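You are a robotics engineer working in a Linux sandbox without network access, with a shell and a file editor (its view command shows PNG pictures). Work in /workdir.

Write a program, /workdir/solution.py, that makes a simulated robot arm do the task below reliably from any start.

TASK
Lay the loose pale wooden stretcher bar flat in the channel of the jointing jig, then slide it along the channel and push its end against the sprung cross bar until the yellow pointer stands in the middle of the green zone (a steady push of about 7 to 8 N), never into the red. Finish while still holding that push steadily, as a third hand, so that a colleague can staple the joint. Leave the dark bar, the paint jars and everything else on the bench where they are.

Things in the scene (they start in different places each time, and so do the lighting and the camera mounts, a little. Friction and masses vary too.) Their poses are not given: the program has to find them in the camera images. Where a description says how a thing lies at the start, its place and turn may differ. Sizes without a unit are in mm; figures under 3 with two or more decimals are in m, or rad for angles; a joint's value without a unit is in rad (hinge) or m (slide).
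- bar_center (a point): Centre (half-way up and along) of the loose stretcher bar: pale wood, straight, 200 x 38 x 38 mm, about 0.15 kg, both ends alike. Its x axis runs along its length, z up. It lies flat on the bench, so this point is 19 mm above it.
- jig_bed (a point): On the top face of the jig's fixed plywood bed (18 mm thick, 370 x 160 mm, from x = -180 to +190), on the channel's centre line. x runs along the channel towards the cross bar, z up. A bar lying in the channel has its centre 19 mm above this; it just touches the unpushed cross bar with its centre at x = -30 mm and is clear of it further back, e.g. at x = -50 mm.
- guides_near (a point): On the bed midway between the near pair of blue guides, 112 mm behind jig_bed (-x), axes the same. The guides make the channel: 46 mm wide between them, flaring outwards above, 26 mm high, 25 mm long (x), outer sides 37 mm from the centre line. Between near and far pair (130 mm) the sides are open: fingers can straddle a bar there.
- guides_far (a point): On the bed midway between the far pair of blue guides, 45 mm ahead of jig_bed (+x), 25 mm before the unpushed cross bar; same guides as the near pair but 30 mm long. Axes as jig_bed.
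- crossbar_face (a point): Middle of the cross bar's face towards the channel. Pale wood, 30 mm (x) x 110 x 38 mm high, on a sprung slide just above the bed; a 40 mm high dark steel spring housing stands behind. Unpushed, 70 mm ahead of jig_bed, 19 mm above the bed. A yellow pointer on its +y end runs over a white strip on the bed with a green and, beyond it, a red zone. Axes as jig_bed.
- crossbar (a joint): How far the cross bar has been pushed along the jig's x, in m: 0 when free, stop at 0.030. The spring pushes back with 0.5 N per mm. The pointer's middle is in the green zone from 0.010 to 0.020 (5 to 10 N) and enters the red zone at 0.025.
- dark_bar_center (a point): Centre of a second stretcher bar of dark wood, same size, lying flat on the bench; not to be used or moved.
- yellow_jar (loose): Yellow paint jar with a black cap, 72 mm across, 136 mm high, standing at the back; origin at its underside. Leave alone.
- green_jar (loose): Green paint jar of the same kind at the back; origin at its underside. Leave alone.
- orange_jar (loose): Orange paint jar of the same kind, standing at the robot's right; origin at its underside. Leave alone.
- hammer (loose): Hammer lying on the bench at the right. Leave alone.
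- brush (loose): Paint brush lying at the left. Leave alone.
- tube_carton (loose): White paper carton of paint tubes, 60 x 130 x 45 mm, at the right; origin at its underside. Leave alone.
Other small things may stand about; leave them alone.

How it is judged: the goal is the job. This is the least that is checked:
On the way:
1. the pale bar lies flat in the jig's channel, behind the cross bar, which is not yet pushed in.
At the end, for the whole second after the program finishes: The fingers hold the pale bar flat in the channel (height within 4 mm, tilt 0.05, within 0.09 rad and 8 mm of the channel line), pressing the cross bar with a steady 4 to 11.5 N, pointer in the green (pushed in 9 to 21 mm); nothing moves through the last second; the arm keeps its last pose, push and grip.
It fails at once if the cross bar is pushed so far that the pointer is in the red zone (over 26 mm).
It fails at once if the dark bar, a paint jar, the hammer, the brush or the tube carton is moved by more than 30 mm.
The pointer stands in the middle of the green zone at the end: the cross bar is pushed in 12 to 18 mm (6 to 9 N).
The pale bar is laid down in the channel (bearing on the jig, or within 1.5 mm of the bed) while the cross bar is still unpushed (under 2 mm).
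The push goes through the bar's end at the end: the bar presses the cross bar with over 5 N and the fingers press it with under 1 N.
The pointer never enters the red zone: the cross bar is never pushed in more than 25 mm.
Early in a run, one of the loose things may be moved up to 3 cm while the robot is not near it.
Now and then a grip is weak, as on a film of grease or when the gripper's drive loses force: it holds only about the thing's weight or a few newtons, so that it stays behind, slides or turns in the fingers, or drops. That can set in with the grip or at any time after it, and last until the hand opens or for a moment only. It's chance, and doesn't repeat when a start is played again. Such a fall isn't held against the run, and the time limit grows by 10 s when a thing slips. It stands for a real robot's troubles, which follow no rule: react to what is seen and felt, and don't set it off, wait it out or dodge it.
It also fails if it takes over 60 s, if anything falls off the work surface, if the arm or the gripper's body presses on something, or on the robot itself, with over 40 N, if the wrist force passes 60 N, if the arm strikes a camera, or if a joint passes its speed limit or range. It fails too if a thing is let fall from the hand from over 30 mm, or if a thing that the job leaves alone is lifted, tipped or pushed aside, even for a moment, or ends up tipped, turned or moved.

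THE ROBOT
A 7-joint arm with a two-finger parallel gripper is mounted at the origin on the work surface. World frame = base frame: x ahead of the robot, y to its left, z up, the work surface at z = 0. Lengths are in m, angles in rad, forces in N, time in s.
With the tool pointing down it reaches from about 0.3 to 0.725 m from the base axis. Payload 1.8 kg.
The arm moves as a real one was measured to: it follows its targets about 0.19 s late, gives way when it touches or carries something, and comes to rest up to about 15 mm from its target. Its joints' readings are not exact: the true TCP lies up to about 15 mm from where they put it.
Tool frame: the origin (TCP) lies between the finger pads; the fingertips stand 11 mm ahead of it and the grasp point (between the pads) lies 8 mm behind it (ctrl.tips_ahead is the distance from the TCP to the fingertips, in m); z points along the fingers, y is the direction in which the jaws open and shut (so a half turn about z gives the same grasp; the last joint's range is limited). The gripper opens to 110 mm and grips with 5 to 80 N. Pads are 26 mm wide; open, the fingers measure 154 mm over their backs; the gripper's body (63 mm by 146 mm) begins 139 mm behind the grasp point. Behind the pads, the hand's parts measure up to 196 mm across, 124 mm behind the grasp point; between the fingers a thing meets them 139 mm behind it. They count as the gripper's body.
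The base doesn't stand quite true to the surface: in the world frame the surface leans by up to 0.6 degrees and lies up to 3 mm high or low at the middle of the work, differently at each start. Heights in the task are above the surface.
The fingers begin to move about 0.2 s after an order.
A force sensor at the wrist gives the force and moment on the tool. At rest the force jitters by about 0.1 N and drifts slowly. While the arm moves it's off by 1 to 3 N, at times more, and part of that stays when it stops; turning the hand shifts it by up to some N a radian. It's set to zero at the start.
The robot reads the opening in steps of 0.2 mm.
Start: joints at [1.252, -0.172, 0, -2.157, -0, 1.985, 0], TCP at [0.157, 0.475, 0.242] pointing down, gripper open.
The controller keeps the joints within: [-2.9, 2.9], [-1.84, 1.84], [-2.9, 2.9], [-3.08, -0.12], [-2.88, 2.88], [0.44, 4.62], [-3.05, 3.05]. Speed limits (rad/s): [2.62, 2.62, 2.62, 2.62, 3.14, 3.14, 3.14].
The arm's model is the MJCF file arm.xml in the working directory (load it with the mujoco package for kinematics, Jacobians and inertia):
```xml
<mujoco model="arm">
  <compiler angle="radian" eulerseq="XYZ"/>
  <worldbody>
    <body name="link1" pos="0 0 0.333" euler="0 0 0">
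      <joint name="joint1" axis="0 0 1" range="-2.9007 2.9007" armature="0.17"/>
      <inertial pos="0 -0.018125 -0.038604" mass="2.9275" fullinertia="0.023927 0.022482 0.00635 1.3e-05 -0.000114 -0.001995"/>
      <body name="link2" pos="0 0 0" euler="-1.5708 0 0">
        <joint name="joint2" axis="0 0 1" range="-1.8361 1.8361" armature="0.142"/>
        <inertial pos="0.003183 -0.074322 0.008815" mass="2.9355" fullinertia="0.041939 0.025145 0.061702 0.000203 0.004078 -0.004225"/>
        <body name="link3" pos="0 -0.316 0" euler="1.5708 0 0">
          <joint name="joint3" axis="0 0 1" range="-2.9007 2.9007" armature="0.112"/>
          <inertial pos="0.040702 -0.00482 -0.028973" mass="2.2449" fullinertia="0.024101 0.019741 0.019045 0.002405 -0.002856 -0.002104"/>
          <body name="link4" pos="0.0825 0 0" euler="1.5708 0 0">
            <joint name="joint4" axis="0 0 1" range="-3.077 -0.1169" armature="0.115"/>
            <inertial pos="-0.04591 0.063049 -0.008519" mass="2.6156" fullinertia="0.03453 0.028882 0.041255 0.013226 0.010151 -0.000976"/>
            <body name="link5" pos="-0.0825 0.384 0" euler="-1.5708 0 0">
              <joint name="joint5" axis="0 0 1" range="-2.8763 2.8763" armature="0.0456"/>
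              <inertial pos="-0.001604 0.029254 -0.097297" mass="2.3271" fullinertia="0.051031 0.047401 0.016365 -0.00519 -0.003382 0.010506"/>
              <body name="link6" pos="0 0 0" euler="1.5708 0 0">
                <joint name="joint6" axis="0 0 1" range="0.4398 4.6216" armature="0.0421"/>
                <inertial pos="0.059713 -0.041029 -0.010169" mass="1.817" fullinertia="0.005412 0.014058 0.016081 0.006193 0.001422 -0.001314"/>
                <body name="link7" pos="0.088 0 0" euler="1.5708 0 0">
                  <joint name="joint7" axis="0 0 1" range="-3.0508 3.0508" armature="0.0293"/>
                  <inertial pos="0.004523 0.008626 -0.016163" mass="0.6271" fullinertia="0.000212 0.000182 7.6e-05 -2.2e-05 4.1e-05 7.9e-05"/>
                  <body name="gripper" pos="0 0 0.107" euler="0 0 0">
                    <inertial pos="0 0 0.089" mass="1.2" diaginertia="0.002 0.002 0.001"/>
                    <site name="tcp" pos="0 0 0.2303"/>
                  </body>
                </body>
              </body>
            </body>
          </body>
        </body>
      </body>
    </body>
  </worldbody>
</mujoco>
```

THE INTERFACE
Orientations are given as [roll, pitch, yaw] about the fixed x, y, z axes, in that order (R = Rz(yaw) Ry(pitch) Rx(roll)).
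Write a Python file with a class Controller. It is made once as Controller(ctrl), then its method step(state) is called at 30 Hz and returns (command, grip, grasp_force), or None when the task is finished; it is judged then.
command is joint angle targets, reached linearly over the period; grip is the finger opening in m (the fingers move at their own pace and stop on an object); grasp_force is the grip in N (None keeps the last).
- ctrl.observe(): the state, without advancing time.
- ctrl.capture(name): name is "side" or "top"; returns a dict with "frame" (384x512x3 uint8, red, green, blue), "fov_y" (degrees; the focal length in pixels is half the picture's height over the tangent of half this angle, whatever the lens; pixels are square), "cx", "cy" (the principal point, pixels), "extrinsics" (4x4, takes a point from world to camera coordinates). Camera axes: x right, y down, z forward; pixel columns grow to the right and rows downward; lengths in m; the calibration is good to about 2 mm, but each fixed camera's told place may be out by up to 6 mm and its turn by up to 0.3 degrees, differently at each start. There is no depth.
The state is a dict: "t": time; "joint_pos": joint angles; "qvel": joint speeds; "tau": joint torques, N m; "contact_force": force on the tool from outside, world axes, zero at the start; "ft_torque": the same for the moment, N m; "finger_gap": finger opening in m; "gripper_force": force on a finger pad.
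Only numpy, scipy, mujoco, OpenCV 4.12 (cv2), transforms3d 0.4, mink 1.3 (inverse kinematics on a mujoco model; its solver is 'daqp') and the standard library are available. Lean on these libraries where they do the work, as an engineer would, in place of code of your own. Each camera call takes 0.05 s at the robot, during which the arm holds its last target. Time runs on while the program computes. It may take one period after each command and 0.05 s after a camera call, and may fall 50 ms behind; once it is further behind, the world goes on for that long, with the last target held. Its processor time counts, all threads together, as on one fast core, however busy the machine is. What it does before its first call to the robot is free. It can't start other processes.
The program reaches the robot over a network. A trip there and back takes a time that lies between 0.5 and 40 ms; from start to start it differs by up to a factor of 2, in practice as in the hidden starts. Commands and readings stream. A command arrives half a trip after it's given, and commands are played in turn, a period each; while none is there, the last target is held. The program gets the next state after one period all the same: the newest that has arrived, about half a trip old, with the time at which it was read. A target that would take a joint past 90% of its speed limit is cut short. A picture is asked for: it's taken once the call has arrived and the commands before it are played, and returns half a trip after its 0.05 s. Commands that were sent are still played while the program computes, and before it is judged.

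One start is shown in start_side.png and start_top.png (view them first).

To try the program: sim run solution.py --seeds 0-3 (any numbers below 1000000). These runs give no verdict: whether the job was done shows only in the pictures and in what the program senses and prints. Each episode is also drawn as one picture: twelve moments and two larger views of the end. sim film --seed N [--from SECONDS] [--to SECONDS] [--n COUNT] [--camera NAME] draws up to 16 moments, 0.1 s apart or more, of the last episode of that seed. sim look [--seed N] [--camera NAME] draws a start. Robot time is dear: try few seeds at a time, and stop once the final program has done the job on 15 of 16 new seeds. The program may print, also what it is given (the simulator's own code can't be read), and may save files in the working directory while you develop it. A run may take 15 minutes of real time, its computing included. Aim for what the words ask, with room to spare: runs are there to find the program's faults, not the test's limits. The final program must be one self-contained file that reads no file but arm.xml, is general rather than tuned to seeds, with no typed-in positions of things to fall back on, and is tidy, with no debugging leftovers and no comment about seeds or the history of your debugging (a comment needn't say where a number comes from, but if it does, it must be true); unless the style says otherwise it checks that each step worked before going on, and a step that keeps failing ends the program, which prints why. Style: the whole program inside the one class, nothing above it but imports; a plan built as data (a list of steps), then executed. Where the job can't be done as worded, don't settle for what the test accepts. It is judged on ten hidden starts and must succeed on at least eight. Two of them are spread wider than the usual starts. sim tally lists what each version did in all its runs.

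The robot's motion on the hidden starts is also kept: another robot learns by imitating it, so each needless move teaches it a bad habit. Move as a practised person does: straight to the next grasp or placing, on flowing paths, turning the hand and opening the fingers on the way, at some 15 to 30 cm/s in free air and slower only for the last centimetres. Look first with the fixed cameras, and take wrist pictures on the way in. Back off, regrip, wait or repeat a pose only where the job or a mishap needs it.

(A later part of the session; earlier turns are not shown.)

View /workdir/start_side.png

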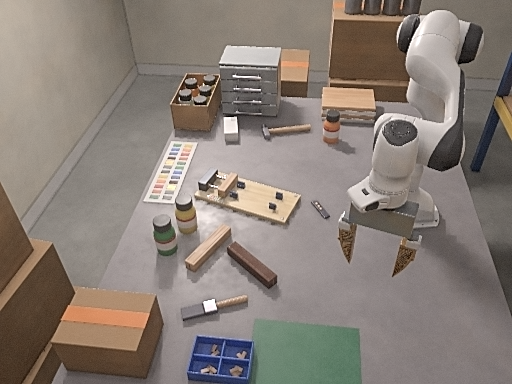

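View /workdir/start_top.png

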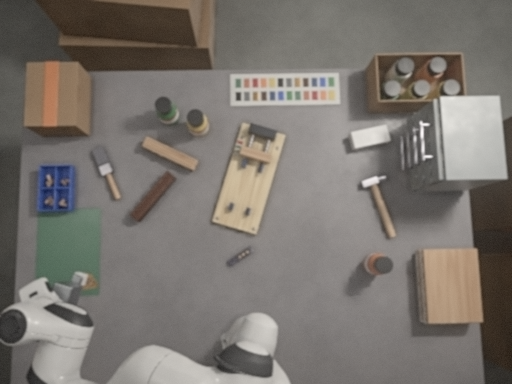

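```bash
cd /workdir; cat > t6.py <<'E'
from off import *
ims=[]
for i in (4,5,6,2):
    D=pickle.load(open(f'data/run{i}.pkl','rb'));c=solution.Controller(Fake(load(i)));c.jig=D['jig'];sh=D['pics'][-1]
    u,v=proj(sh,c.jig[:3]+[-.03,0,.02]).astype(int)-[42,24]
    bar=c.placed([c.box(c.BAR)+[D['log'][-1]['bj'][0],.003,.019]],c.jig)
    im=cv2.resize(sh['frame'][v:v+50,u:u+84],None,fx=12,fy=12,interpolation=cv2.INTER_CUBIC)
    for parts,col in((bar,(0,255,0)),(c.placed(c.jig_parts()[:2],c.jig),(255,0,0))):
      for a in (proj(sh,c.outline(sh,parts)[0][::2])-[u,v]+.5)*12: cv2.circle(im,tuple(a.astype(int).tolist()),2,col,-1)
    ims.append(im)
cv2.imwrite('pics/a.png',np.vstack([np.hstack(ims[:2]),np.hstack(ims[2:])])[:,:,::-1])
E
python t6.py
```

View /workdir/pics/a.png

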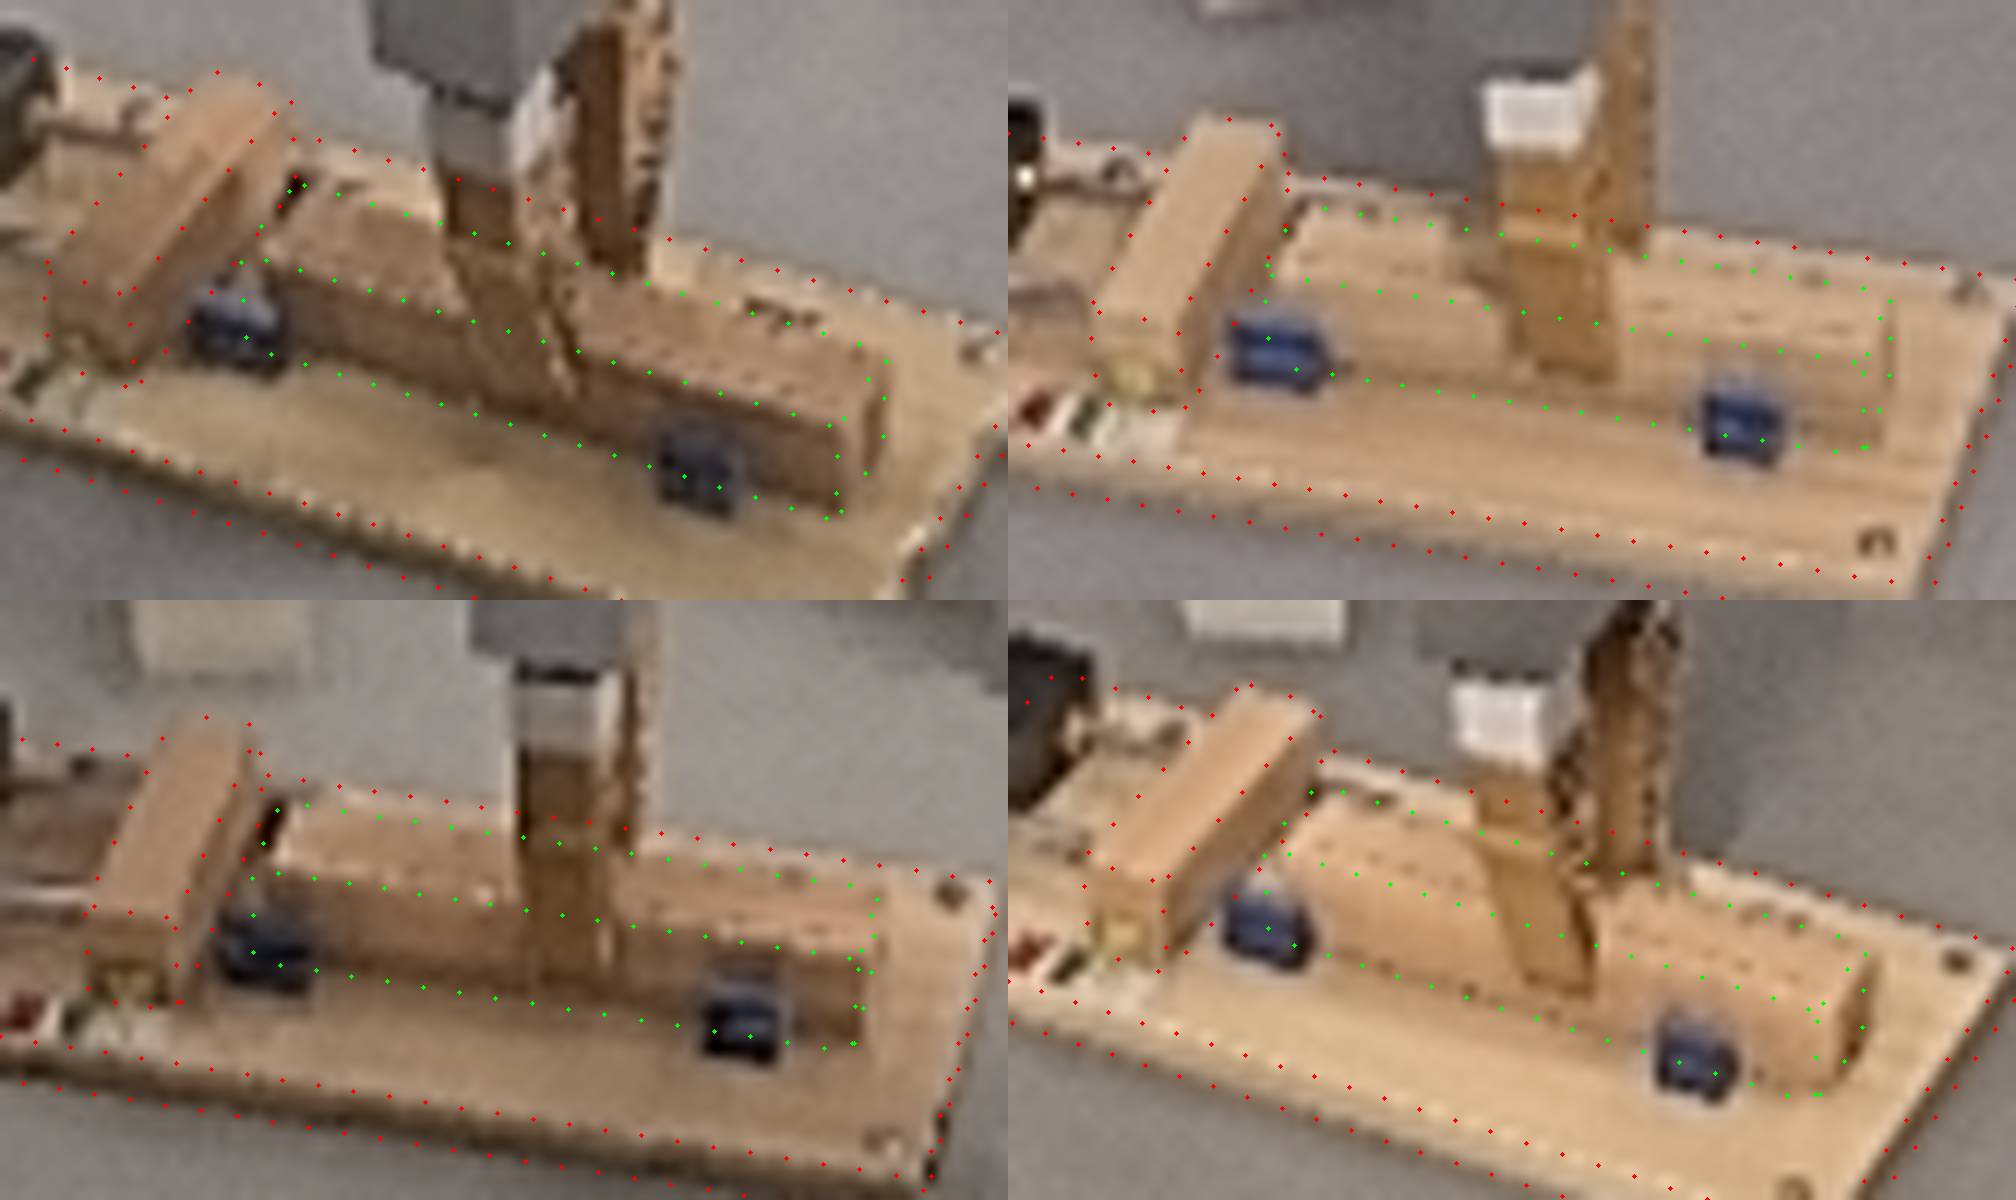

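```bash
cd /workdir; cat > t9.py <<'E'
from off import *
from util import _m,_d
np.set_printoptions(precision=1)
C=solution.Controller;FR=[];V=[];GG=[]
for i in range(7):
    D=pickle.load(open(f'data/run{i}.pkl','rb'));L=D['log'];J=C.turned(D['jig'][3])
    W=np.array([np.r_[l['contact_force']@J,l['ft_torque']@J] for l in L]);k=[n for n,l in enumerate(L) if l['mode']=='guided'][0];b=[n for n,l in enumerate(L) if l['mode']=='bearing'][0]
    tare=W[k-6:k].mean(0)
    for n in(b-4,b,b+3,b+6):
        w=W[n-3:n+1].mean(0)-tare;print(i,L[n]['bj']*1e3,w[:3],w[3:]*100,'yc %.0f'%((w[3]-.36*w[1])/max(w[2],1)*1e3))
    g=lambda n:np.array([l[n] for l in L]);t,q,c,v=map(g,('t','joint_pos','q','qvel'));a=np.gradient(v,t+np.arange(len(t))*1e-6,axis=0)
    for n in range(6,k):
        if t[n]-t[n-6]>.21: continue
        _d.qpos[:]=q[n];_d.qvel[:]=0;mujoco.mj_forward(_m,_d);F=np.zeros((6,7));T=F.copy();mujoco.mj_jacBody(_m,_d,F[:3],F[3:],_m.body('gripper').id);mujoco.mj_jacSite(_m,_d,T[:3],T[3:],0)
        Ma=np.zeros(7);mujoco.mj_mulM(_m,_d,Ma,a[n]);FR.append((np.diag(C.JOINT_K)+F.T*C.TOOL_K@F)@(.7*c[n-4]+.3*c[n-3]-q[n])-(np.diag(C.JOINT_D)+F.T*C.TOOL_D@F)@v[n]-Ma-T[:3].T@L[n]['load']);V.append(v[n])
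FR=np.array(FR);V=np.array(V);np.set_printoptions(precision=2)
for j in(0,1,3,5,6): print(j,np.array([np.median(FR[(V[:,j]>a)&(V[:,j]<b),j]) for a,b in((-9,-.2),(-.2,-.06),(-.06,-.01),(.01,.06),(.06,.2),(.2,9))]))
E
python t9.py 2>/dev/null; python show.py 2 7.3 11 4
```

```text
0 [-49.1  -1.3  31. ] [-0.3 -1.7  1.5] [-51.8  -4.7 -14.1] yc 65
0 [-48.6  -2.5  27.1] [-0.3 -2.3  2.3] [-57.4  -1.9 -13.9] yc 109
0 [-48.4  -2.6  24.7] [-1.4 -0.8  4.1] [-6.  14.2 -0.6] yc 56
0 [-48.3  -2.6  24.6] [-0.5 -0.4  4.2] [ -0.3 -13.7  -1.2] yc 33
1 [-49.9   0.   31. ] [ 0.1 -0.1 -0. ] [-2.1  1.7  0.4] yc 5
1 [-49.   -0.5  27. ] [-0.7  0.1  2.2] [-0.8  5.5  1.9] yc -23
1 [-47.8  -1.1  26.1] [-1.   0.3  4.3] [14.7  9.3  3.8] yc 12
1 [-47.6  -1.2  26.2] [0.3 0.2 3.7] [ 10.  -30.5  -1.1] yc 5
2 [-49.7   0.5  43.1] [-0.  -0.1 -0.2] [-0.2 -0.5 -0.6] yc 42
2 [-49.   -0.4  39.4] [-0.8 -1.3  2.8] [-39.3  16.5   9. ] yc 23
2 [-48.2  -1.4  37.7] [-0.2 -1.4  2.1] [-40.2  -6.1  -8. ] yc 45
2 [-49.   -2.2  36.3] [-0.2 -1.2  0.4] [-36.8  -1.9  -8.9] yc 54
3 [-49.   -2.1  33.4] [ 0.2 -0.9  0.5] [-30.7  -4.7  -7.8] yc 3
3 [-48.5  -3.5  29.5] [-0.6 -0.7  4.1] [-15.6  20.8 -11.7] yc 23
3 [-48.5  -3.7  29.6] [-2.  -0.2  8.8] [20.7 59.5 -4.4] yc 30
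3 [-48.4  -3.7  29.6] [-1.9 -0.2  6.7] [ 7.7 48.9 -2.3] yc 24
4 [-50.    0.5  20.6] [-0.2  0.5 -0.1] [0.6 0.7 0.1] yc -178
4 [-49.4   0.5  17.7] [-0.8 -0.2  2.4] [-10.3  19.4   2.9] yc -8
4 [-49.4   0.4  17.7] [-2.2 -0.4  6.7] [-24.8  76.4   2.2] yc -18
4 [-49.4   0.5  17.7] [-2.2 -0.4  7.1] [-29.8  76.4   2.4] yc -22
5 [-48.6  -1.7  32.4] [-0.1 -1.3  0.8] [-48.4  -3.5 -11.5] yc -16
5 [-48.   -3.2  28.5] [-0.2 -1.9  2.3] [-72.    2.6 -18.1] yc -19
5 [-47.8  -3.7  28.1] [-1.6 -1.   9.4] [-17.4  69.5 -15.5] yc 19
5 [-47.7  -3.7  28.2] [-1.4 -0.9  7.2] [-25.2  59.8 -10.8] yc 11
6 [-49.6   0.5  36.4] [-0.1 -0.1 -0.2] [ 0.4  0.  -1. ] yc 34
6 [-49.7   0.4  31.3] [-1.3 -0.4  4.8] [ 0.7 44.7 -0.9] yc 31
6 [-49.4   0.1  31.4] [-2.  -0.   9.4] [22.6 86.6  0.2] yc 26
6 [-49.4   0.1  31.4] [-1.1  0.4  4.9] [26.7 50.3  0.3] yc 27
0 [-1.04 -0.57 -0.51   nan   nan   nan]
1 [-2.55 -2.21 -1.82  0.59  0.78  1.2 ]
3 [-1.02 -0.78 -0.73  1.25  1.29  1.4 ]
5 [-0.79 -0.74 -0.74  0.56  0.58  0.61]
6 [-0.49 -0.41 -0.39  0.41  0.48  0.57]
7.33 carry free v0.00 bj [-51.5   5.1 137.5] err [-1.5  5.1 -1.8] [ 0  2 -4] F [-1.0 -0.2 -1.5] M [ 0 -7 -1] trim [-1  3  2] g 36.0 50
7.46 carry free v0.14 bj [-50.9   5.1 118.6] err [-0.9  5.1 -0.9] [ 0  2 -4] F [-0.2 -0.3 -1.8] M [ 0 -8  0] trim [-1  3  2] g 36.0 50
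7.66 lay free v0.13 bj [-44.7   7.6  93.0] err [-0.7  4.6 -7.1] [ 0  2 -5] F [ 0.1 -0.1 -2.8] M [ 0 -7  0] trim [-1  2  4] g 36.0 50
7.79 lay free v0.06 bj [-44.7   7.0  84.6] err [-0.7  4.0 -1.3] [ 0  2 -6] F [-0.7  0.3 -2.1] M [ 1 -8  0] trim [-1  1  5] g 36.0 50
7.92 lay free v0.05 bj [-45.4   5.3  78.4] err [ 0.0  3.0  3.1] [ 0  0 -2] F [ 0.1  0.1  0.1] M [ 2 -9  0] trim [-1  0  6] g 36.0 50
8.06 lay free v0.07 bj [-47.9   2.3  70.7] err [ 0.5  1.5  5.1] [ 0  0  1] F [-0.1  0.1  0.1] M [-3 -2  0] trim [ 0  0  5] g 36.0 50
8.19 lay free v0.05 bj [-49.3   0.7  63.8] err [ 0.6  0.6  4.9] [ 0  0  0] F [ 0.3 -0.1 -0.2] M [-3 -4  0] trim [-1  0  4] g 36.0 50
8.32 lay free v0.05 bj [-49.5   0.6  57.3] err [ 0.5  0.6  3.6] [ 0  0  0] F [ 0.2 -0.0 -0.0] M [-1 -6  0] trim [-1  0  3] g 36.0 50
8.46 lay free v0.05 bj [-49.6   0.5  50.7] err [ 0.4  0.6  2.4] [ 0  0  0] F [ 0.4  0.1 -0.1] M [ 1 -4  1] trim [-1  0  3] g 36.0 50
8.59 lay guid v0.05 bj [-49.7   0.5  44.5] err [ 0.3  0.5  1.5] [ 0  0  0] F [-0.1 -0.1 -0.6] M [ 0 -6  0] trim [-1  0  3] g 36.0 50
8.72 lay guid v0.04 bj [-49.4  -0.1  39.7] err [ 0.6 -0.1  2.1] [ 0  0  0] F [-1.1 -1.2  3.3] M [-31  16  13] trim [-1  0  3] g 36.0 50
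8.86 lay bear v0.02 bj [-48.2  -1.4  37.7] err [ 1.7 -1.4  0.1] [ 0 -4 -2] F [ 0.1 -1.7  1.4] M [-50 -27 -11] trim [-1  0  3] g 36.0 50
8.99 lay bear v0.01 bj [-49.0  -2.2  36.3] err [ 1.0 -2.2 -1.4] [ 0 -2 -4] F [-0.3 -0.6  0.4] M [-25  -5  -6] trim [-2 -1  2] g 36.0 50
9.12 lay bear v0.00 bj [-49.0  -2.2  36.3] err [ 0.9 -2.2 -1.4] [ 0 -2 -4] F [-0.0 -0.6  0.2] M [-23 -10  -5] trim [-2 -1  0] g 36.0 50
9.26 lay bear v0.00 bj [-49.2  -2.3  36.2] err [ 0.8 -2.3 -1.5] [ 0 -1 -4] F [ 0.1 -0.6  0.4] M [-26 -17  -5] trim [-2 -1  0] g 36.0 50
9.39 lay bear v0.00 bj [-49.6  -2.3  35.8] err [ 0.3 -2.3 -1.8] [ 0 -1 -4] F [ 0.1 -1.0  0.9] M [-34 -20  -9] trim [-3 -1 -2] g 36.0 50
9.53 lay bear v0.01 bj [-50.3  -2.6  35.3] err [-0.3 -2.6 -2.4] [ 0  0 -5] F [-0.1 -1.4  0.8] M [-37 -22 -10] trim [-3 -2 -3] g 36.0 50
9.66 lay bear v0.01 bj [-51.0  -2.9  34.6] err [-1.0 -2.9 -3.1] [ 0  1 -5] F [ 0.1 -1.2  1.2] M [-39 -21 -10] trim [-2 -2 -4] g 36.0 50
9.79 lay bear v0.01 bj [-51.5  -3.3  33.7] err [-1.5 -3.3 -4.0] [ 0  3 -6] F [-0.2 -1.2  1.1] M [-38 -20 -11] trim [-2 -3 -5] g 36.0 50
9.93 lay bear v0.01 bj [-51.9  -3.8  32.9] err [-1.9 -3.8 -4.8] [ 0  4 -5] F [-0.3 -1.4  0.9] M [-39 -21 -11] trim [-1 -3 -6] g 36.0 50
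10.06 lay bear v0.01 bj [-52.3  -4.4  32.0] err [-2.3 -4.4 -5.7] [ 0  6 -4] F [-0.1 -1.2  1.2] M [-40 -22  -9] trim [-1 -3 -7] g 36.0 50
10.19 lay bear v0.01 bj [-52.8  -5.1  31.2] err [-2.7 -5.1 -6.5] [ 0  8 -2] F [-0.2 -1.4  0.8] M [-39 -22 -10] trim [ 0 -4 -8] g 36.0 50
10.32 lay bear v0.01 bj [-53.0  -5.6  30.4] err [-2.9 -5.6 -7.3] [ 0  9 -1] F [-0.2 -1.3  0.8] M [-39 -15 -10] trim [ 0 -5 -9] g 36.0 50
10.46 lay bear v0.01 bj [-52.7  -6.2  29.5] err [-2.6 -6.2 -8.1] [ 0  8  0] F [-0.5 -1.2  1.1] M [-39  -8  -9] trim [  1  -5 -10] g 36.0 50
10.59 lay bear v0.01 bj [-52.1  -6.7  28.4] err [-2.0 -6.7 -9.3] [ 0  6  0] F [-0.7 -1.3  1.7] M [-39  -2 -11] trim [  2  -6 -11] g 36.0 50
10.72 lay bear v0.00 bj [-51.7  -7.0  28.1] err [-1.7 -7.0 -9.6] [ 0  6  1] F [-1.1 -0.6  2.7] M [-24  27  -8] trim [  2  -6 -11] g 36.0 50
10.86 push bear v0.00 bj [-51.5  -7.1  28.1] err [-1.5 -7.1 -9.6] [ 0  5  2] F [-1.3 -0.8  3.0] M [-19  31  -5] trim [  3  -7 -11] g 36.0 50
10.99 push bear v0.01 bj [-50.9  -7.3  27.8] err [-0.9 -7.3 -9.9] [ 0  2  3] F [-0.2 -0.5  0.5] M [-14  -4  -3] trim [  3  -8 -10] g 36.0 50
```

```bash
cd /workdir; python - <<'E'
s=open('solution.py').read()
def cut(a,b,new):
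    global s
    i=s.index(a);j=s.index(b,i);s=s[:i]+new+s[j:]
def rep(a,b):
    global s
    assert s.count(a)==1,(a,s.count(a));s=s.replace(a,b)
cut('    Every step is','    # Things, as','''    Every step is a generator that yields once a period. It returns None, or what went wrong
    and the name of the remedy: a list of steps that replaces the rest of the plan.
    """

    PLAN = ["survey", "reach", "grip", "carry", "lay", "push"]
    REMEDIES = {
        "start over": ["withdraw", *PLAN],
        "reach again": ["reach", "grip", "carry", "lay", "push"],
        "set down": ["set_down", "regrip", "grip", "lay", "push"],
        "regrip": ["ease_off", "regrip", "grip", "lay", "push"],
    }
    TRIES = 4
    DT = 1 / 30

''')
rep("    GUIDE_HEIGHT = 0.026\n","    GUIDE_HEIGHT = 0.026\n    LEDGE = 0.013  # the guides' flare starts from a narrow ledge at this height\n")
rep("    CRUISE = 0.28\n","""    CRUISE = 0.28
    LEVER = 0.36  # from the point the wrist's moment refers to, to the held bar's underside
    # Touching the channel shows the bar this much nearer to the side camera, and higher, than it looks.
    SIGHT_ERROR = (0.007, 0.0025)
""")
cut("    FRICTION =","    DELAY","    FRICTION = np.array([0.35, 1.35, 0, 0.95, 0, 0.65, 0.43])\n    REST_TORQUE = np.array([-0.15, -0.65, 0, 0.25, 0, -0.08, 0])\n")
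rep("joint friction, delay in periods","joint friction and offset, delay in periods")
rep("+ tool[:3].T @ self.load\n","\n        torque += self.REST_TORQUE * min(self.clock, 1) + tool[:3].T @ self.load\n");s=s.replace("0.015) \n","0.015)\n")
cut("        self.forces = deque","        self.command =",'''        self.wrenches = deque(maxlen=4)
        self.tare = np.zeros(6)
        self.mode = "free"  # or "bearing" on the bed, or "still"
''')
cut("        self.bias = np.zeros(3)\n","    # ------------------------------------------------------------------ running",'''        self.bias, self.yaw_bias = np.zeros(3), 0.0
        self.first = None  # the first picture of each camera
        self.top_shift = np.zeros(3)  # from the top camera's frame to the side camera's
        self.jig = self.bar = self.dark = None
        self.jars = np.zeros((0, 2))
        self.in_hand = np.zeros(3)  # the bar's centre in the tool frame
        self.runner = self.execute(self.PLAN)

''')
rep('self.forces.append(state["contact_force"])','self.wrenches.append(np.r_[state["contact_force"], state["ft_torque"]])')
cut("    def execute","    # ------------------------------------------------------------------ the steps",'''    def execute(self, plan):
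        steps, failures = deque(plan), Counter()
        while steps:
            name = steps.popleft()
            fault = yield from getattr(self, name)()
            if fault:
                reason, remedy = fault
                failures[name] += 1
                if failures[name] == self.TRIES:
                    print(f"Giving up, step '{name}' keeps failing: {reason}.")
                    return
                print(f"Step '{name}' failed: {reason}. Remedy: {remedy}.")
                steps = deque(self.REMEDIES[remedy])

''')
rep("import deque","import Counter, deque")
cut("    def survey","    # ------------------------------------------------------------------ feeling",'''    def survey(self):
        """Finds the jig, both bars and the jars."""
        top, side = self.picture("top"), self.picture("side")
        pale, dark = self.wood_maps(top)
        if self.jig is None:
            spot = self.scan(top, pale, self.BED_TOP, (0.37, 0.16), 0.03)[0][1]
            fits = [self.fit_both(top, side, self.jig_parts(), spot + [0, 0, 0, turn]) for turn in (0, np.pi)]
            score, jig, shift = max(fits, key=lambda fit: fit[0])
            if score < 0.33:
                return "the jig is not to be seen", "start over"
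            self.jig, self.top_shift, self.first = jig, shift, {"top": top, "side": side}
        top = self.shifted(top, self.top_shift)
        jig = self.project(top, np.vstack(self.placed(self.jig_parts(), self.jig)))
        for likeness in (pale, dark):
            cv2.fillConvexPoly(likeness, cv2.convexHull(np.int32(jig.round())), 0)
        self.jars = self.find_jars(top, side)
        self.dark = self.find_bar(top, side, dark)
        if self.bar is None:
            bar = self.find_bar(top, side, pale)
        else:
            bar = self.find_fallen_bar(top, side, pale)
        if bar is None:
            return "the pale bar is not to be seen", "start over"
        self.bar = bar
        yield

    def reach(self):
        """Comes down with the fingers on both sides of the bar, looking again on the way."""
        self.stroke(self.choose_grasp() + [0, 0, 0.085, 0], self.CRUISE)
        yield from self.until_left(0.35)
        self.stroke(self.goal - [0, 0, 0.025, 0], 0.1)
        yield from self.until_left(0.5)
        side = self.picture("side")
        if not self.find_hand(side):
            return "the hand is not to be seen", "start over"
        hand, shape = self.hand_parts(side), [self.box(self.BAR)]
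        if self.bar[2] == self.HALF:
            bar, score = self.fit_flat(side, shape, self.bar, 0.04, 0.25, hand)
            if score < 0.3:
                return "the pale bar is no longer where it was", "start over"
            self.bar = bar
            yield
        if self.dark is not None:
            dark, score = self.fit_flat(side, shape, self.dark, 0.036, 0.1, hand + self.placed(shape, self.bar))
            if score > 0.4:
                self.dark = dark

        grasp = self.choose_grasp()
        far_off = np.linalg.norm((grasp - self.goal)[:2]) > 0.02 or abs((grasp - self.goal)[3]) > 0.15
        self.stroke(np.r_[grasp[:2], self.goal[2], grasp[3]], 0.15, ramp=0.3)
        if far_off:
            yield from self.until_left(0.25)
        self.tare = self.wrench()
        self.stroke(grasp, 0.11, ramp=0.4)
        yield from self.until_left(0, lambda: self.contact()[2] < 5)
        if self.contact()[2] >= 5:
            self.halt()
            if self.goal[2] > grasp[2] + 0.013:
                return "a finger came down on something", "reach again"
            self.stroke(self.goal + [0, 0, 0.006, 0], 0.05, ramp=0.2)
            yield from self.until_left(0)

    def grip(self):
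        """Closes the fingers and notes where the bar sits in them."""
        self.opening, self.grip_force = 0.0, self.GRIP_FORCE
        gaps, start = deque(maxlen=3), self.state["finger_gap"]
        for _ in range(45):
            yield
            gaps.append(self.state["finger_gap"])
            if gaps[-1] > start - 0.002:
                self.tare = self.wrench() - [0, 0, self.BAR_WEIGHT, 0, 0, 0]
            elif len(gaps) == 3 and np.ptp(gaps) < 0.0005:
                break
        if not self.holding():
            return f"the fingers closed to {1000 * gaps[-1]:.0f} mm, not on the bar", "start over"
        self.in_hand = self.axes.T @ (self.bar[:3] - self.tcp - self.bias) * [1, 0, 1]
        self.load = np.array([0, 0, self.BAR_WEIGHT])

    def carry(self):
        """Lifts the bar, takes it over the channel and lines it up there by eye."""
        if self.in_channel(self.bar):
            return None
        height = self.carry_height()
        legs = [(self.goal + [0, 0, height + self.HALF - self.bar[2], 0], 0.22, 0.4, 0.42),
                (self.over_channel(self.LAY_X, height - self.BED_TOP), self.CRUISE, 0.5, 0.35),
                (self.over_channel(self.LAY_X, 0.055), 0.15, 0.5, 0.35)]
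        for target, speed, ramp, overlap in legs:
            self.stroke(target, speed, ramp)
            yield from self.until_left(overlap, self.holding)
            if not self.holding():
                self.brake()
                self.load = np.zeros(3)
                near = np.linalg.norm((self.tcp + self.bias - self.bar[:3])[:2]) < 0.03
                return "the bar slipped out of the fingers", "reach again" if near else "start over"
        if not self.find_held_bar(self.picture("side")):
            return "the bar has slid or turned in the fingers", "set down"
        self.stroke(self.over_channel(self.LAY_X, self.GUIDE_HEIGHT + 0.014), 0.08, ramp=0.3)
        yield from self.until_left(0.3)

    def lay(self):
        """Lowers the bar until it bears on the bed, stepping aside if it meets a guide."""
        for _ in range(5):
            floor = self.over_channel(self.LAY_X, -0.014)[2]
            self.stroke(np.r_[self.goal[:2], floor, self.goal[3]], 0.035, ramp=0.3)
            while self.left() > 0 and self.holding():
                if self.height() > self.GUIDE_HEIGHT + 0.006:
                    self.tare = self.wrench()
                elif self.contact()[2] > 2 or (abs(self.contact()[1]) > 1.5 and self.height() > self.LEDGE):
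                    break
                yield
            touched = self.left() > 0
            self.halt()
            yield from self.pause(0.13)
            if not self.holding():
                return "the bar slipped out of the fingers", "start over"
            if not touched:
                return "the bar does not come to bear on the bed", "regrip"
            if self.height() < self.LEDGE / 2:
                self.mode, self.load = "bearing", np.array([0, 0, self.BAR_WEIGHT - self.BEARING_FORCE])
                return None
            self.stroke(self.goal + self.sidestep(), 0.04, ramp=0.25)
            yield from self.until_left(0.05)
        return "the bar keeps catching on the guides", "set down"

    def push(self):
        """Slides the bar against the cross bar and pushes until that is seen in the middle of the green."""
        along = self.turned(self.jig[3])[:, 0]
        touch, first_touch = self.TOUCH_X, None
        for look in range(8):
            ahead = self.over_channel(touch + self.PUSH, 0)[:3] - self.goal[:3]
            self.mode = "bearing"
            self.stroke(self.goal + np.r_[along * (ahead @ along), 0], 0.028, ramp=0.4)
            places = deque(maxlen=4)
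            for _ in range(150):
                pushed = self.bar_in_jig()[0] - touch
                places.append(pushed)
                self.load[:2] = along[:2] * self.SPRING * np.clip(pushed + 0.003 * (self.left() > 0.3), 0, self.PUSH)
                if -self.contact()[0] > 11 and ahead @ along > 0:
                    self.halt()
                    break
                if look == 0 and pushed > 0.006:
                    break
                if self.left() == 0 and len(places) == 4 and np.ptp(places) < 0.0003 and abs(pushed - self.PUSH) < 0.001:
                    self.mode = "still"
                    yield from self.pause(0.25)
                    break
                yield
            if not self.holding():
                return "the bar slipped out of the fingers", "start over"
            side = self.picture("side")
            self.travel = self.crossbar_travel(side)
            touch = self.bar_in_jig(side)[0] - self.travel
            if first_touch is None or touch < first_touch:
                first_touch = touch
            weak = self.state["gripper_force"] < self.GRIP_FORCE / 2
            if weak or touch > min(first_touch + 0.007, self.TOUCH_X + 0.018):
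                return "the bar slides in the fingers", "regrip"
            if self.mode == "still" and abs(self.travel - self.PUSH) < 0.0015:
                return None
        return "the cross bar does not settle in the green", "regrip"

    # ------------------------------------------------------------------ steps after a mishap

    def withdraw(self):
        """Lets go and clears the cameras' view."""
        self.mode, self.load = "free", np.zeros(3)
        if self.holding() or self.opening > 0:
            yield from self.let_go()
        self.stroke(np.r_[self.goal[:2], self.home[2], self.goal[3]], self.CRUISE)
        yield from self.until_left(0.55)
        self.stroke(self.home, self.CRUISE)
        yield from self.until_left(0.1)

    def set_down(self):
        """Lowers a bar that sits askew into the channel, letting it turn flat in a light grip."""
        self.stroke(np.r_[self.over_channel(self.LAY_X, 0)[:2], self.goal[2:]], 0.08, ramp=0.3)
        yield from self.until_left(0)
        self.stroke(self.over_channel(self.LAY_X, 0), 0.04, ramp=0.3)
        while self.left() > 0 and self.contact()[2] < 12:
            if self.contact()[2] > 2.5:
                self.grip_force = 5.0
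            yield
        self.halt()

    def ease_off(self):
        """Lets the spring out, so that it cannot shoot the bar back when the fingers open."""
        self.mode, self.load = "free", np.zeros(3)
        self.halt()
        self.stroke(self.goal - np.r_[self.turned(self.jig[3])[:, 0] * (max(self.travel, 0) + 0.003), 0], 0.03, ramp=0.3)
        yield from self.until_left(0)
        self.travel = 0.0

    def regrip(self):
        """Opens the fingers and brings them to the middle of the bar in the channel."""
        self.load = np.zeros(3)
        yield from self.let_go()
        self.bar = self.find_bar_in_channel(self.picture("side"))
        if self.bar is None:
            self.bar = self.jig
            return "the bar is not in the channel", "start over"
        self.stroke(np.r_[self.bar[:3] + [0, 0, self.GRASP_HEIGHT] - self.bias, self.goal[3]], 0.05, ramp=0.3)
        yield from self.until_left(0)

    def let_go(self):
        self.opening = max(self.opening, 0.064)
        for _ in range(30):
            if self.state["finger_gap"] > self.opening - 0.003:
                break
            yield

    # ------------------------------------------------------------------ choosing targets

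    def choose_grasp(self):
        """The tool's pose for the grasp; sets the opening to the room beside the bar."""
        jig_yaw = self.nearest_half_turn(self.jig[3], 0)
        yaw = min(self.bar[3] + np.pi * np.arange(-3, 4), key=lambda y: abs(y - self.goal[3]) + 1.2 * abs(y - jig_yaw))
        axes = self.turned(yaw)
        others = [(part, self.jig) for part in (self.CROSSBAR, self.HOUSING, *self.GUIDES)]
        if self.dark is not None:
            others.append((self.BAR, self.dark))
        spots = [self.jars]
        for (x, y, _), pose in others:
            spots.append(self.placed([self.box((np.linspace(*x, 30), np.linspace(*y, 12), (0,)))], pose)[0][:, :2])
        spots = np.vstack(spots) - self.bar[:2]
        lengthwise, sideways = (spots @ axes[:2, :2]).T

        def play(offset):
            """Room on either side of a finger, 22 mm thick, that comes down this far along the bar."""
            beside = (np.abs(lengthwise - offset) < 0.02) & (np.abs(sideways) > self.HALF)
            return min((np.min(np.abs(sideways[beside]), initial=1.0) - self.HALF - 0.022) / 2, 0.02)

        offset = max(np.linspace(-0.025, 0.025, 11), key=lambda d: min(play(d), 0.012) - 0.1 * abs(d))
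        self.opening = 2 * (self.HALF + max(play(offset), 0.007))
        return np.r_[self.bar[:3] + offset * axes[:, 0] + [0, 0, self.GRASP_HEIGHT] - self.bias, yaw]

    def over_channel(self, x, height):
        """The tool's pose that has the bar's centre at x in the channel, its underside at that height."""
        yaw = self.nearest_half_turn(self.jig[3], 0) - self.yaw_bias
        centre = self.jig[:3] + self.turned(self.jig[3]) @ [x, 0, height + self.HALF]
        return np.r_[centre - self.downward(yaw) @ self.in_hand - self.bias, yaw]

    def carry_height(self):
        """Height of the bar's underside on the way: over the jars only if it passes near one."""
        for pose in np.linspace(self.goal, self.over_channel(self.LAY_X, 0), 25):
            local = np.abs((self.jars - (pose[:2] + self.bias[:2])) @ self.turned(pose[3])[:2, :2])
            if np.any(np.linalg.norm(np.maximum(local - [0.1, self.HALF], 0), axis=1) < 0.055):
                return self.JAR_HEIGHT + 0.03
        return max(0.095, self.bar[2] + 0.04)

    def sidestep(self):
        """The move off the guide that the bar has met: the flare pushes it, a ledge tips it."""
        _, fy, fz, mx, _, mz = self.contact()
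        away = np.sign(fy) if abs(fy) > 0.35 * fz else -np.sign(mx - self.LEVER * fy)
        distance = 0.0042 + 0.7 * np.clip(self.height() - self.LEDGE, 0, 0.012)
        return np.r_[self.turned(self.jig[3]) @ [0, away * distance, 0.002], np.clip(0.1 * mz, -0.025, 0.025)]

    def in_channel(self, bar):
        x, y, z = (bar[:3] - self.jig[:3]) @ self.turned(self.jig[3])
        return -0.085 < x < -0.025 and abs(y) < 0.008 and abs(z - self.HALF) < 0.001 and abs(np.sin(bar[3] - self.jig[3])) < 0.07

''')
rep("        self.runner =","        self.travel = 0.0  # of the cross bar, as last seen\n        self.runner =")
cut("    def force(self)","    def holding",'''    def wrench(self):
        return np.mean(self.wrenches, axis=0)

    def contact(self):
        """Force and moment on the tool since the tare, in the jig's axes."""
        return ((self.wrench() - self.tare).reshape(2, 3) @ self.turned(self.jig[3])).ravel()

''')
cut("    def bar_in_jig","    # ------------------------------------------------------------------ moving",'''    def held_centre(self, shot=None):
        """Where the held bar's centre is now, or was in a picture."""
        tcp, axes = (shot["tcp"], shot["axes"]) if shot else (self.tcp, self.axes)
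        return tcp + self.bias + axes @ self.in_hand

    def bar_in_jig(self, shot=None):
        return (self.held_centre(shot) - self.jig[:3]) @ self.turned(self.jig[3])

    def height(self):
        """Of the held bar's underside above the bed."""
        return self.bar_in_jig()[2] - self.HALF

''')
cut("    def halt","    def servo",'''    def halt(self):
        """Drops the strokes under way and stays where the arm has got to."""
        self.goal, self.strokes = np.r_[self.tcp, self.sent[0][3]], []
        self.sent.extend([self.goal] * len(self.sent))

    def brake(self):
        """Lets the strokes under way run out smoothly from now."""
        for k, (change, start, span, ramp) in enumerate(self.strokes):
            share = np.clip((self.clock - start) / span, 1e-3, 1)
            self.strokes[k] = (change * share, start, span * share, ramp)
            self.goal = self.goal - change * (1 - share)

''')
cut("    def correct","    def forward",'''    def correct(self, speed):
        """Integrates the tracking error; on the bed, the force from the guides and the bed instead."""
        due = self.sent[0]
        error = np.r_[due[:3] - self.tcp, Rotation.from_matrix(self.downward(due[3]) @ self.axes.T).as_rotvec()]
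        rate = 3.0 * error / (1 + (speed / 0.1) ** 2)
        if self.mode == "bearing":
            axes, (_, fy, fz) = self.turned(self.jig[3]), self.contact()[:3]
            excess = np.array([fy - np.clip(fy, -0.7, 0.7), fz - np.clip(fz, self.BEARING_FORCE, 5)])
            rate[:3] = axes @ np.r_[rate[:3] @ axes[:, 0], 0.004 * excess]
        limit = np.repeat([0.025, 0.06], 3)
        self.trim = np.clip(self.trim + rate * self.DT, -limit, limit)

''')
rep('- 0.025 * state["qvel"])','- 0.05 * state["qvel"])')
rep("(green - blue > 0.1) & (red - green < 0.45 * (green - blue))","(green - blue > 0.07) & (red - green < 0.7 * (green - blue))")
cut("    def find_hand","    # ------------------------------------------------------------------ fitting",'''    def find_fallen_bar(self, top, side, likeness):
        """The pose of the pale bar after a mishap, when it may lie on the jig or lean on something."""
        shape, axes = [self.box(self.BAR)], self.turned(self.jig[3])
        spots = []
        for yaw in np.arange(0, np.pi, 0.08):
            pose = np.r_[self.jig[:2], self.BED_TOP + self.HALF, self.jig[3] + yaw]
            points, normals = self.outline(top, self.placed(shape, pose))
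            shift, score = self.search(top, points, normals, axes.T[:2], (0.22, 0.14), [0.005] * 2, self.first["top"])
            spots.append((score, pose + np.r_[axes[:, :2] @ shift, 0, 0]))
        spots = [pose for _, pose in sorted(spots, key=lambda spot: -spot[0])[:3]]
        spots += [pose for contrast, pose in self.scan(top, likeness, 0.025, (0.2, 0.045), 0.02)[:2] if contrast > 0.4]

        fits = []
        for spot in spots:
            spot, top_score = self.fit_flat(top, shape, spot, 0.012, 0.08, background=self.first["top"])
            for z, tilt in product((self.HALF, 0.028, self.BED_TOP + self.HALF, 0.05, 0.063), np.linspace(-0.3, 0.3, 7)):
                pose = np.r_[spot[:2] + (spot[2] - z) * (spot - np.r_[self.eye(top), 0])[:2] / self.eye(top)[2], z, spot[3]]
                leaning = [shape[0] @ Rotation.from_euler("y", tilt).as_matrix()]
                if z - 0.1 * abs(tilt) > self.HALF - 0.002:
                    pose, score = self.fit_flat(side, leaning, pose, 0.008, 0.04, background=self.first["side"])
                    fits.append((top_score + score, pose))
        score, pose = max(fits, key=lambda fit: fit[0])
        return pose if score > 0.4 else None

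    def find_bar_in_channel(self, side):
        """The pose of the bar that lies between the open fingers, or None."""
        axes = self.turned(self.jig[3])
        pose = self.jig + np.r_[axes @ [self.LAY_X, 0, self.HALF], 0]
        hiding = self.hand_parts(side) + self.placed(self.jig_parts()[3:], self.jig)
        points, normals = self.outline(side, self.placed([self.box(self.BAR)], pose), hiding)
        shift, score = self.search(side, points, normals, axes.T[:2], (0.022, 0.004), [0.002] * 2, self.first["side"])
        return pose + np.r_[axes[:, 0] * shift[0], 0] if score > 0.17 else None

    def find_hand(self, side):
        """Sets the bias from where the hand is seen."""
        parts = [part - self.bias for part in self.hand_parts(side)]
        points, normals = self.outline(side, parts[:-1], parts[-1:])
        ray = side["tcp"] - self.eye(side)
        across = np.cross(ray, [0, 0, 1])
        moves = [v / np.linalg.norm(v) for v in (across, np.cross(across, ray))]
        shift, score = self.search(side, points, normals, moves, [0.03] * 2, [0.003] * 2, self.first["side"])
        if score > 0.24:
            self.bias, self.yaw_bias = shift @ moves, 0.0
        return score > 0.24

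    def find_held_bar(self, side):
        """Corrects the bias and the turn from where the held bar is seen; False if it has shifted."""
        gripped = self.bias
        self.find_hand(side)
        centre = self.held_centre(side)
        points, normals = self.outline(side, [self.box(self.BAR) @ side["axes"].T + centre], self.hand_parts(side))
        towards = (self.eye(side) - centre) * [1, 1, 0]
        towards /= np.linalg.norm(towards)
        moves = [np.cross(towards, [0, 0, 1]), towards, np.cross([0, 0, 1], points - centre)]
        shift, score = self.search(side, points, normals, moves, [0.018, 0.018, 0.12], [0.003, 0.003, 0.02],
                                   self.first["side"])
        sits_right = score > 0.27 and abs(shift[1]) < 0.011 and abs(shift[2]) < 0.085
        if sits_right:
            self.bias, self.yaw_bias = self.bias + shift[:2] @ moves[:2], 0.6 * shift[2]
        # One view cannot tell height from distance; the height is known best from the grasp.
        ray = self.eye(side) - centre
        self.bias = self.bias + ray * (gripped[2] - self.bias[2]) / ray[2]
        self.bias += self.SIGHT_ERROR[0] * towards + [0, 0, self.SIGHT_ERROR[1]]
        self.tare = self.wrench()
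        return sits_right

    def crossbar_travel(self, side):
        """How far the cross bar has moved since the first picture; by force if it cannot be seen."""
        parts = self.placed(self.jig_parts(), self.jig)
        along = self.turned(self.jig[3])[:, 0]
        felt = np.clip(-self.contact()[0] / self.SPRING, 0, 0.025)
        bar = self.box(self.BAR) + [self.TOUCH_X + felt, 0, self.HALF]
        hiding = parts[2:] + self.placed([bar], self.jig)
        places = []
        for shot, guess, span in ((self.first["side"], 0, 0.004), (side, felt, 0.011)):
            points, normals = self.outline(shot, [parts[1] + guess * along], hiding)
            shift, score = self.search(shot, points, normals, [along], [span], [0.001])
            places.append(guess + shift[0])
        return places[1] - places[0] if score > 0.15 else felt

''')
rep("def fit_flat(self, shot, parts, pose, span, turn, hiding=()):","def fit_flat(self, shot, parts, pose, span, turn, hiding=(), background=None):")
rep("(span, span, turn), pitch)","(span, span, turn), pitch, background)")
cut("        low = np.clip(pixels","        window =",'''        margin = 4 + np.tensordot(spans, np.abs(slopes).max(axis=1), 1)
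        low = np.clip(pixels.min(axis=0) - margin, 0, np.array(shot["frame"].shape[1::-1]) - 8).astype(int)
        high = np.maximum(pixels.max(axis=0) + margin, low + 8).astype(int)
''')
open('solution.py','w').write(s)
h=open('harness.py').read()
h=h.replace("        s.plan=[(p[0],wrap(p[0],p[1]))+tuple(p[2:]) for p in s.plan]","        for n in set(sum(s.REMEDIES.values(),[])): setattr(s,n,wrap(n,getattr(s,n)))")
h=h.replace("    def step(","    def sidestep(s):\n        r=Base.sidestep(s);print('   sidestep',s.bar_in_jig()*1e3,s.contact()*[1,1,1,100,100,100],r*1e3);return r\n    def step(").replace("s.tare.copy()","s.tare[:3].copy()").replace("'F',s.contact())","'F',s.contact()[:3])")
h=h.replace("if s.phase not in('survey','push','hold') and a[3][0]>.005","if s.phase not in('survey','hold') and a[3][0]>.005")
open('harness.py','w').write(h)
E
python t4.py; bash go.sh 2-5 | grep -v TAG
```

View /workdir/pics/a.png

```text
0.095 0.166 0.095 0.095 0.095 0.095 0.095 0.095 0.095 0.095 0.095 0.095 seed 2: ran (14.57 s, 0.27 s of it while the program computed)
  peaks (forces smoothed over 0.04 s; joint_speed as a share of its limit): {'wrist_N': 9.01, 'joint_speed': 0.22}
  printed:
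    0.42 survey  bias [0. 0. 0.] inhand [0. 0. 0.] open 110
       fit reach [-3. -9.] 0.38
       fit reach [15.  11.   6.4] 0.57
       fit reach [ 1.   1.  -9.6] 0.54
    3.36 reach  bias [ 1.7  7.1 -6. ] inhand [0. 0. 0.] open 78
    3.79 grip  bias [ 1.7  7.1 -6. ] inhand [-0.5 -0.   6.9] open 0
       fit carry [-7.8 -9.7] 0.38
       fit carry [2.3 1.2 8. ] 0.36
    7.62 carry  bias [ 7.8 17.6 -3.5] inhand [-0.5 -0.   6.9] open 0 bar [-48.6  14.7  80. ] F [ 0.2  0.5 -0.1]
    9.29 lay  bias [ 7.8 17.6 -3.5] inhand [-0.5 -0.   6.9] open 0 bar [-49.3   0.3  17.4] F [-1.   0.4  3.1]
       fit push [-2.] 0.52
       10.59 travel 5.1 x [-23.3   0.1  17.7] F [-3.2 -0.1  2.8]
       fit push [-3.8] 0.46
       13.13 travel 14.6 x [-11.6  -0.4  18. ] F [-8.9  0.   2.6]
    13.13 push  bias [ 7.8 17.6 -3.5] inhand [-0.5 -0.   6.9] open 0 bar [-11.6  -0.4  18. ] F [-8.9  0.   2.6]
seed 3: ran (19.67 s, 0.2 s of it while the program computed)
  peaks (forces smoothed over 0.04 s; joint_speed as a share of its limit): {'wrist_N': 7.71, 'joint_speed': 0.24}
  printed:
    0.38 survey  bias [0. 0. 0.] inhand [0. 0. 0.] open 110
       fit reach [ 7.3 -1.3] 0.48
       fit reach [21.  -8.  -6.4] 0.58
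       fit reach [-1.4  0.  -6.4] 0.53
    3.90 reach  bias [-7.3 -1.  -0.9] inhand [0. 0. 0.] open 78
    4.33 grip  bias [-7.3 -1.  -0.9] inhand [-0.2 -0.   6.1] open 0
    4.83 carry ('the bar slipped out of the fingers', 'reach again') bias [-7.3 -1.  -0.9] inhand [-0.2 -0.   6.1] open 0 bar [ 77.5 545.4  31.9] F [ 0.5 -0.1 -1. ]
    Step 'carry' failed: the bar slipped out of the fingers. Remedy: reach again.
       fit reach [ 7.2 -2.5] 0.49
       fit reach [-20.6   5.8  17.6] 0.60
       fit reach [ 1.6 -0.6  0. ] 0.52
    6.95 reach  bias [-7.4 -0.4 -1.8] inhand [-0.2 -0.   6.1] open 78
    7.42 grip  bias [-7.4 -0.4 -1.8] inhand [-0.3 -0.   6.7] open 0
       fit carry [3.5 0.7] 0.41
       fit carry [0.7 4.7 6.4] 0.54
    10.83 carry  bias [-3.7  7.3  0.7] inhand [-0.3 -0.   6.7] open 0 bar [-45.   11.2  76.3] F [ 0.7  1.  -0.2]
    12.47 lay  bias [-3.7  7.3  0.7] inhand [-0.3 -0.   6.7] open 0 bar [-49.5  -0.9  18.2] F [-2.   1.   6.2]
       fit push [0.8] 0.47
       13.80 travel 9.0 x [-23.5  -1.   18.8] F [-4.2 -0.4  3.4]
       fit push [4.4] 0.47
       18.21 travel 15.3 x [-16.1  -1.1  18.9] F [-5.5  0.3  3.7]
    18.21 push  bias [-3.7  7.3  0.7] inhand [-0.3 -0.   6.7] open 0 bar [-16.1  -1.1  18.9] F [-5.5  0.3  3.7]
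seed 4: ran (14.04 s, 0.23 s of it while the program computed)
  peaks (forces smoothed over 0.04 s; joint_speed as a share of its limit): {'wrist_N': 8.95, 'joint_speed': 0.21}
  printed:
    0.40 survey  bias [0. 0. 0.] inhand [0. 0. 0.] open 110
       fit reach [ 7.8 -6. ] 0.37
       fit reach [0.  0.6 4.8] 0.49
       fit reach [0. 0. 0.] 0.59
    3.32 reach  bias [-8.2  3.5 -4.1] inhand [0. 0. 0.] open 78
    3.75 grip  bias [-8.2  3.5 -4.1] inhand [-0.1 -0.   6.5] open 0
       fit carry [ 3. -9.] 0.46
       fit carry [-2.3  4.2 23.2] 0.54
    6.37 carry  bias [-7.8 19.6 -1.6] inhand [-0.1 -0.   6.5] open 0 bar [-54.7  16.6  75.8] F [-0.4  1.4  0.2]
       sidestep [-48.5   0.8  35.5] [-1.  -0.3  3.9 -9.8 18.7 -0.6] [ 2.1  6.3  2.  -0.6]
    8.80 lay  bias [-7.8 19.6 -1.6] inhand [-0.1 -0.   6.5] open 0 bar [-48.6   8.2  21.5] F [-0.9 -0.8  5. ]
       fit push [-3.2] 0.44
       10.13 travel 5.6 x [-23.9   9.   21.6] F [-4.2 -1.3  3.1]
       fit push [-5.] 0.43
       12.58 travel 13.9 x [-13.8   8.7  21.9] F [-9.2 -0.4  2.5]
    12.58 push  bias [-7.8 19.6 -1.6] inhand [-0.1 -0.   6.5] open 0 bar [-13.8   8.7  21.9] F [-9.2 -0.4  2.5]
seed 5: ran (13.82 s, 0.19 s of it while the program computed)
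  peaks (forces smoothed over 0.04 s; joint_speed as a share of its limit): {'wrist_N': 8.98, 'joint_speed': 0.22}
  printed:
    0.37 survey  bias [0. 0. 0.] inhand [0. 0. 0.] open 110
       fit reach [ 7. -3.] 0.47
       fit reach [-0.6  0.   0. ] 0.52
       fit reach [0. 0. 0.] 0.68
    3.17 reach  bias [-7.1  1.5 -2.1] inhand [0. 0. 0.] open 78
    3.61 grip  bias [-7.1  1.5 -2.1] inhand [-0.5 -0.   6.5] open 0
       fit carry [ 2.3 -6. ] 0.41
       fit carry [  0.7   2.5 -23.2] 0.48
    6.52 carry  bias [-3.7 16.4  0.4] inhand [-0.5 -0.   6.5] open 0 bar [-49.1  16.5  75.2] F [-0.1  1.4 -0.2]
    8.15 lay  bias [-3.7 16.4  0.4] inhand [-0.5 -0.   6.5] open 0 bar [-49.1  -0.2  18.3] F [-0.6  0.4  4.3]
       fit push [-0.8] 0.50
       9.48 travel 6.4 x [-23.6  -2.7  18.6] F [-3.6  0.3  3.2]
       fit push [-3.1] 0.49
       12.36 travel 14.6 x [-13.7  -2.8  18.8] F [-8.9 -0.1  3.2]
    12.36 push  bias [-3.7 16.4  0.4] inhand [-0.5 -0.   6.5] open 0 bar [-13.7  -2.8  18.8] F [-8.9 -0.1  3.2]
seed 2 drawn, picture: /workdir/pics/film_29_2.png
seed 3 drawn, picture: /workdir/pics/film_29_3.png
seed 4 drawn, picture: /workdir/pics/film_29_4.png
seed 5 drawn, picture: /workdir/pics/film_29_5.png
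4 run
```

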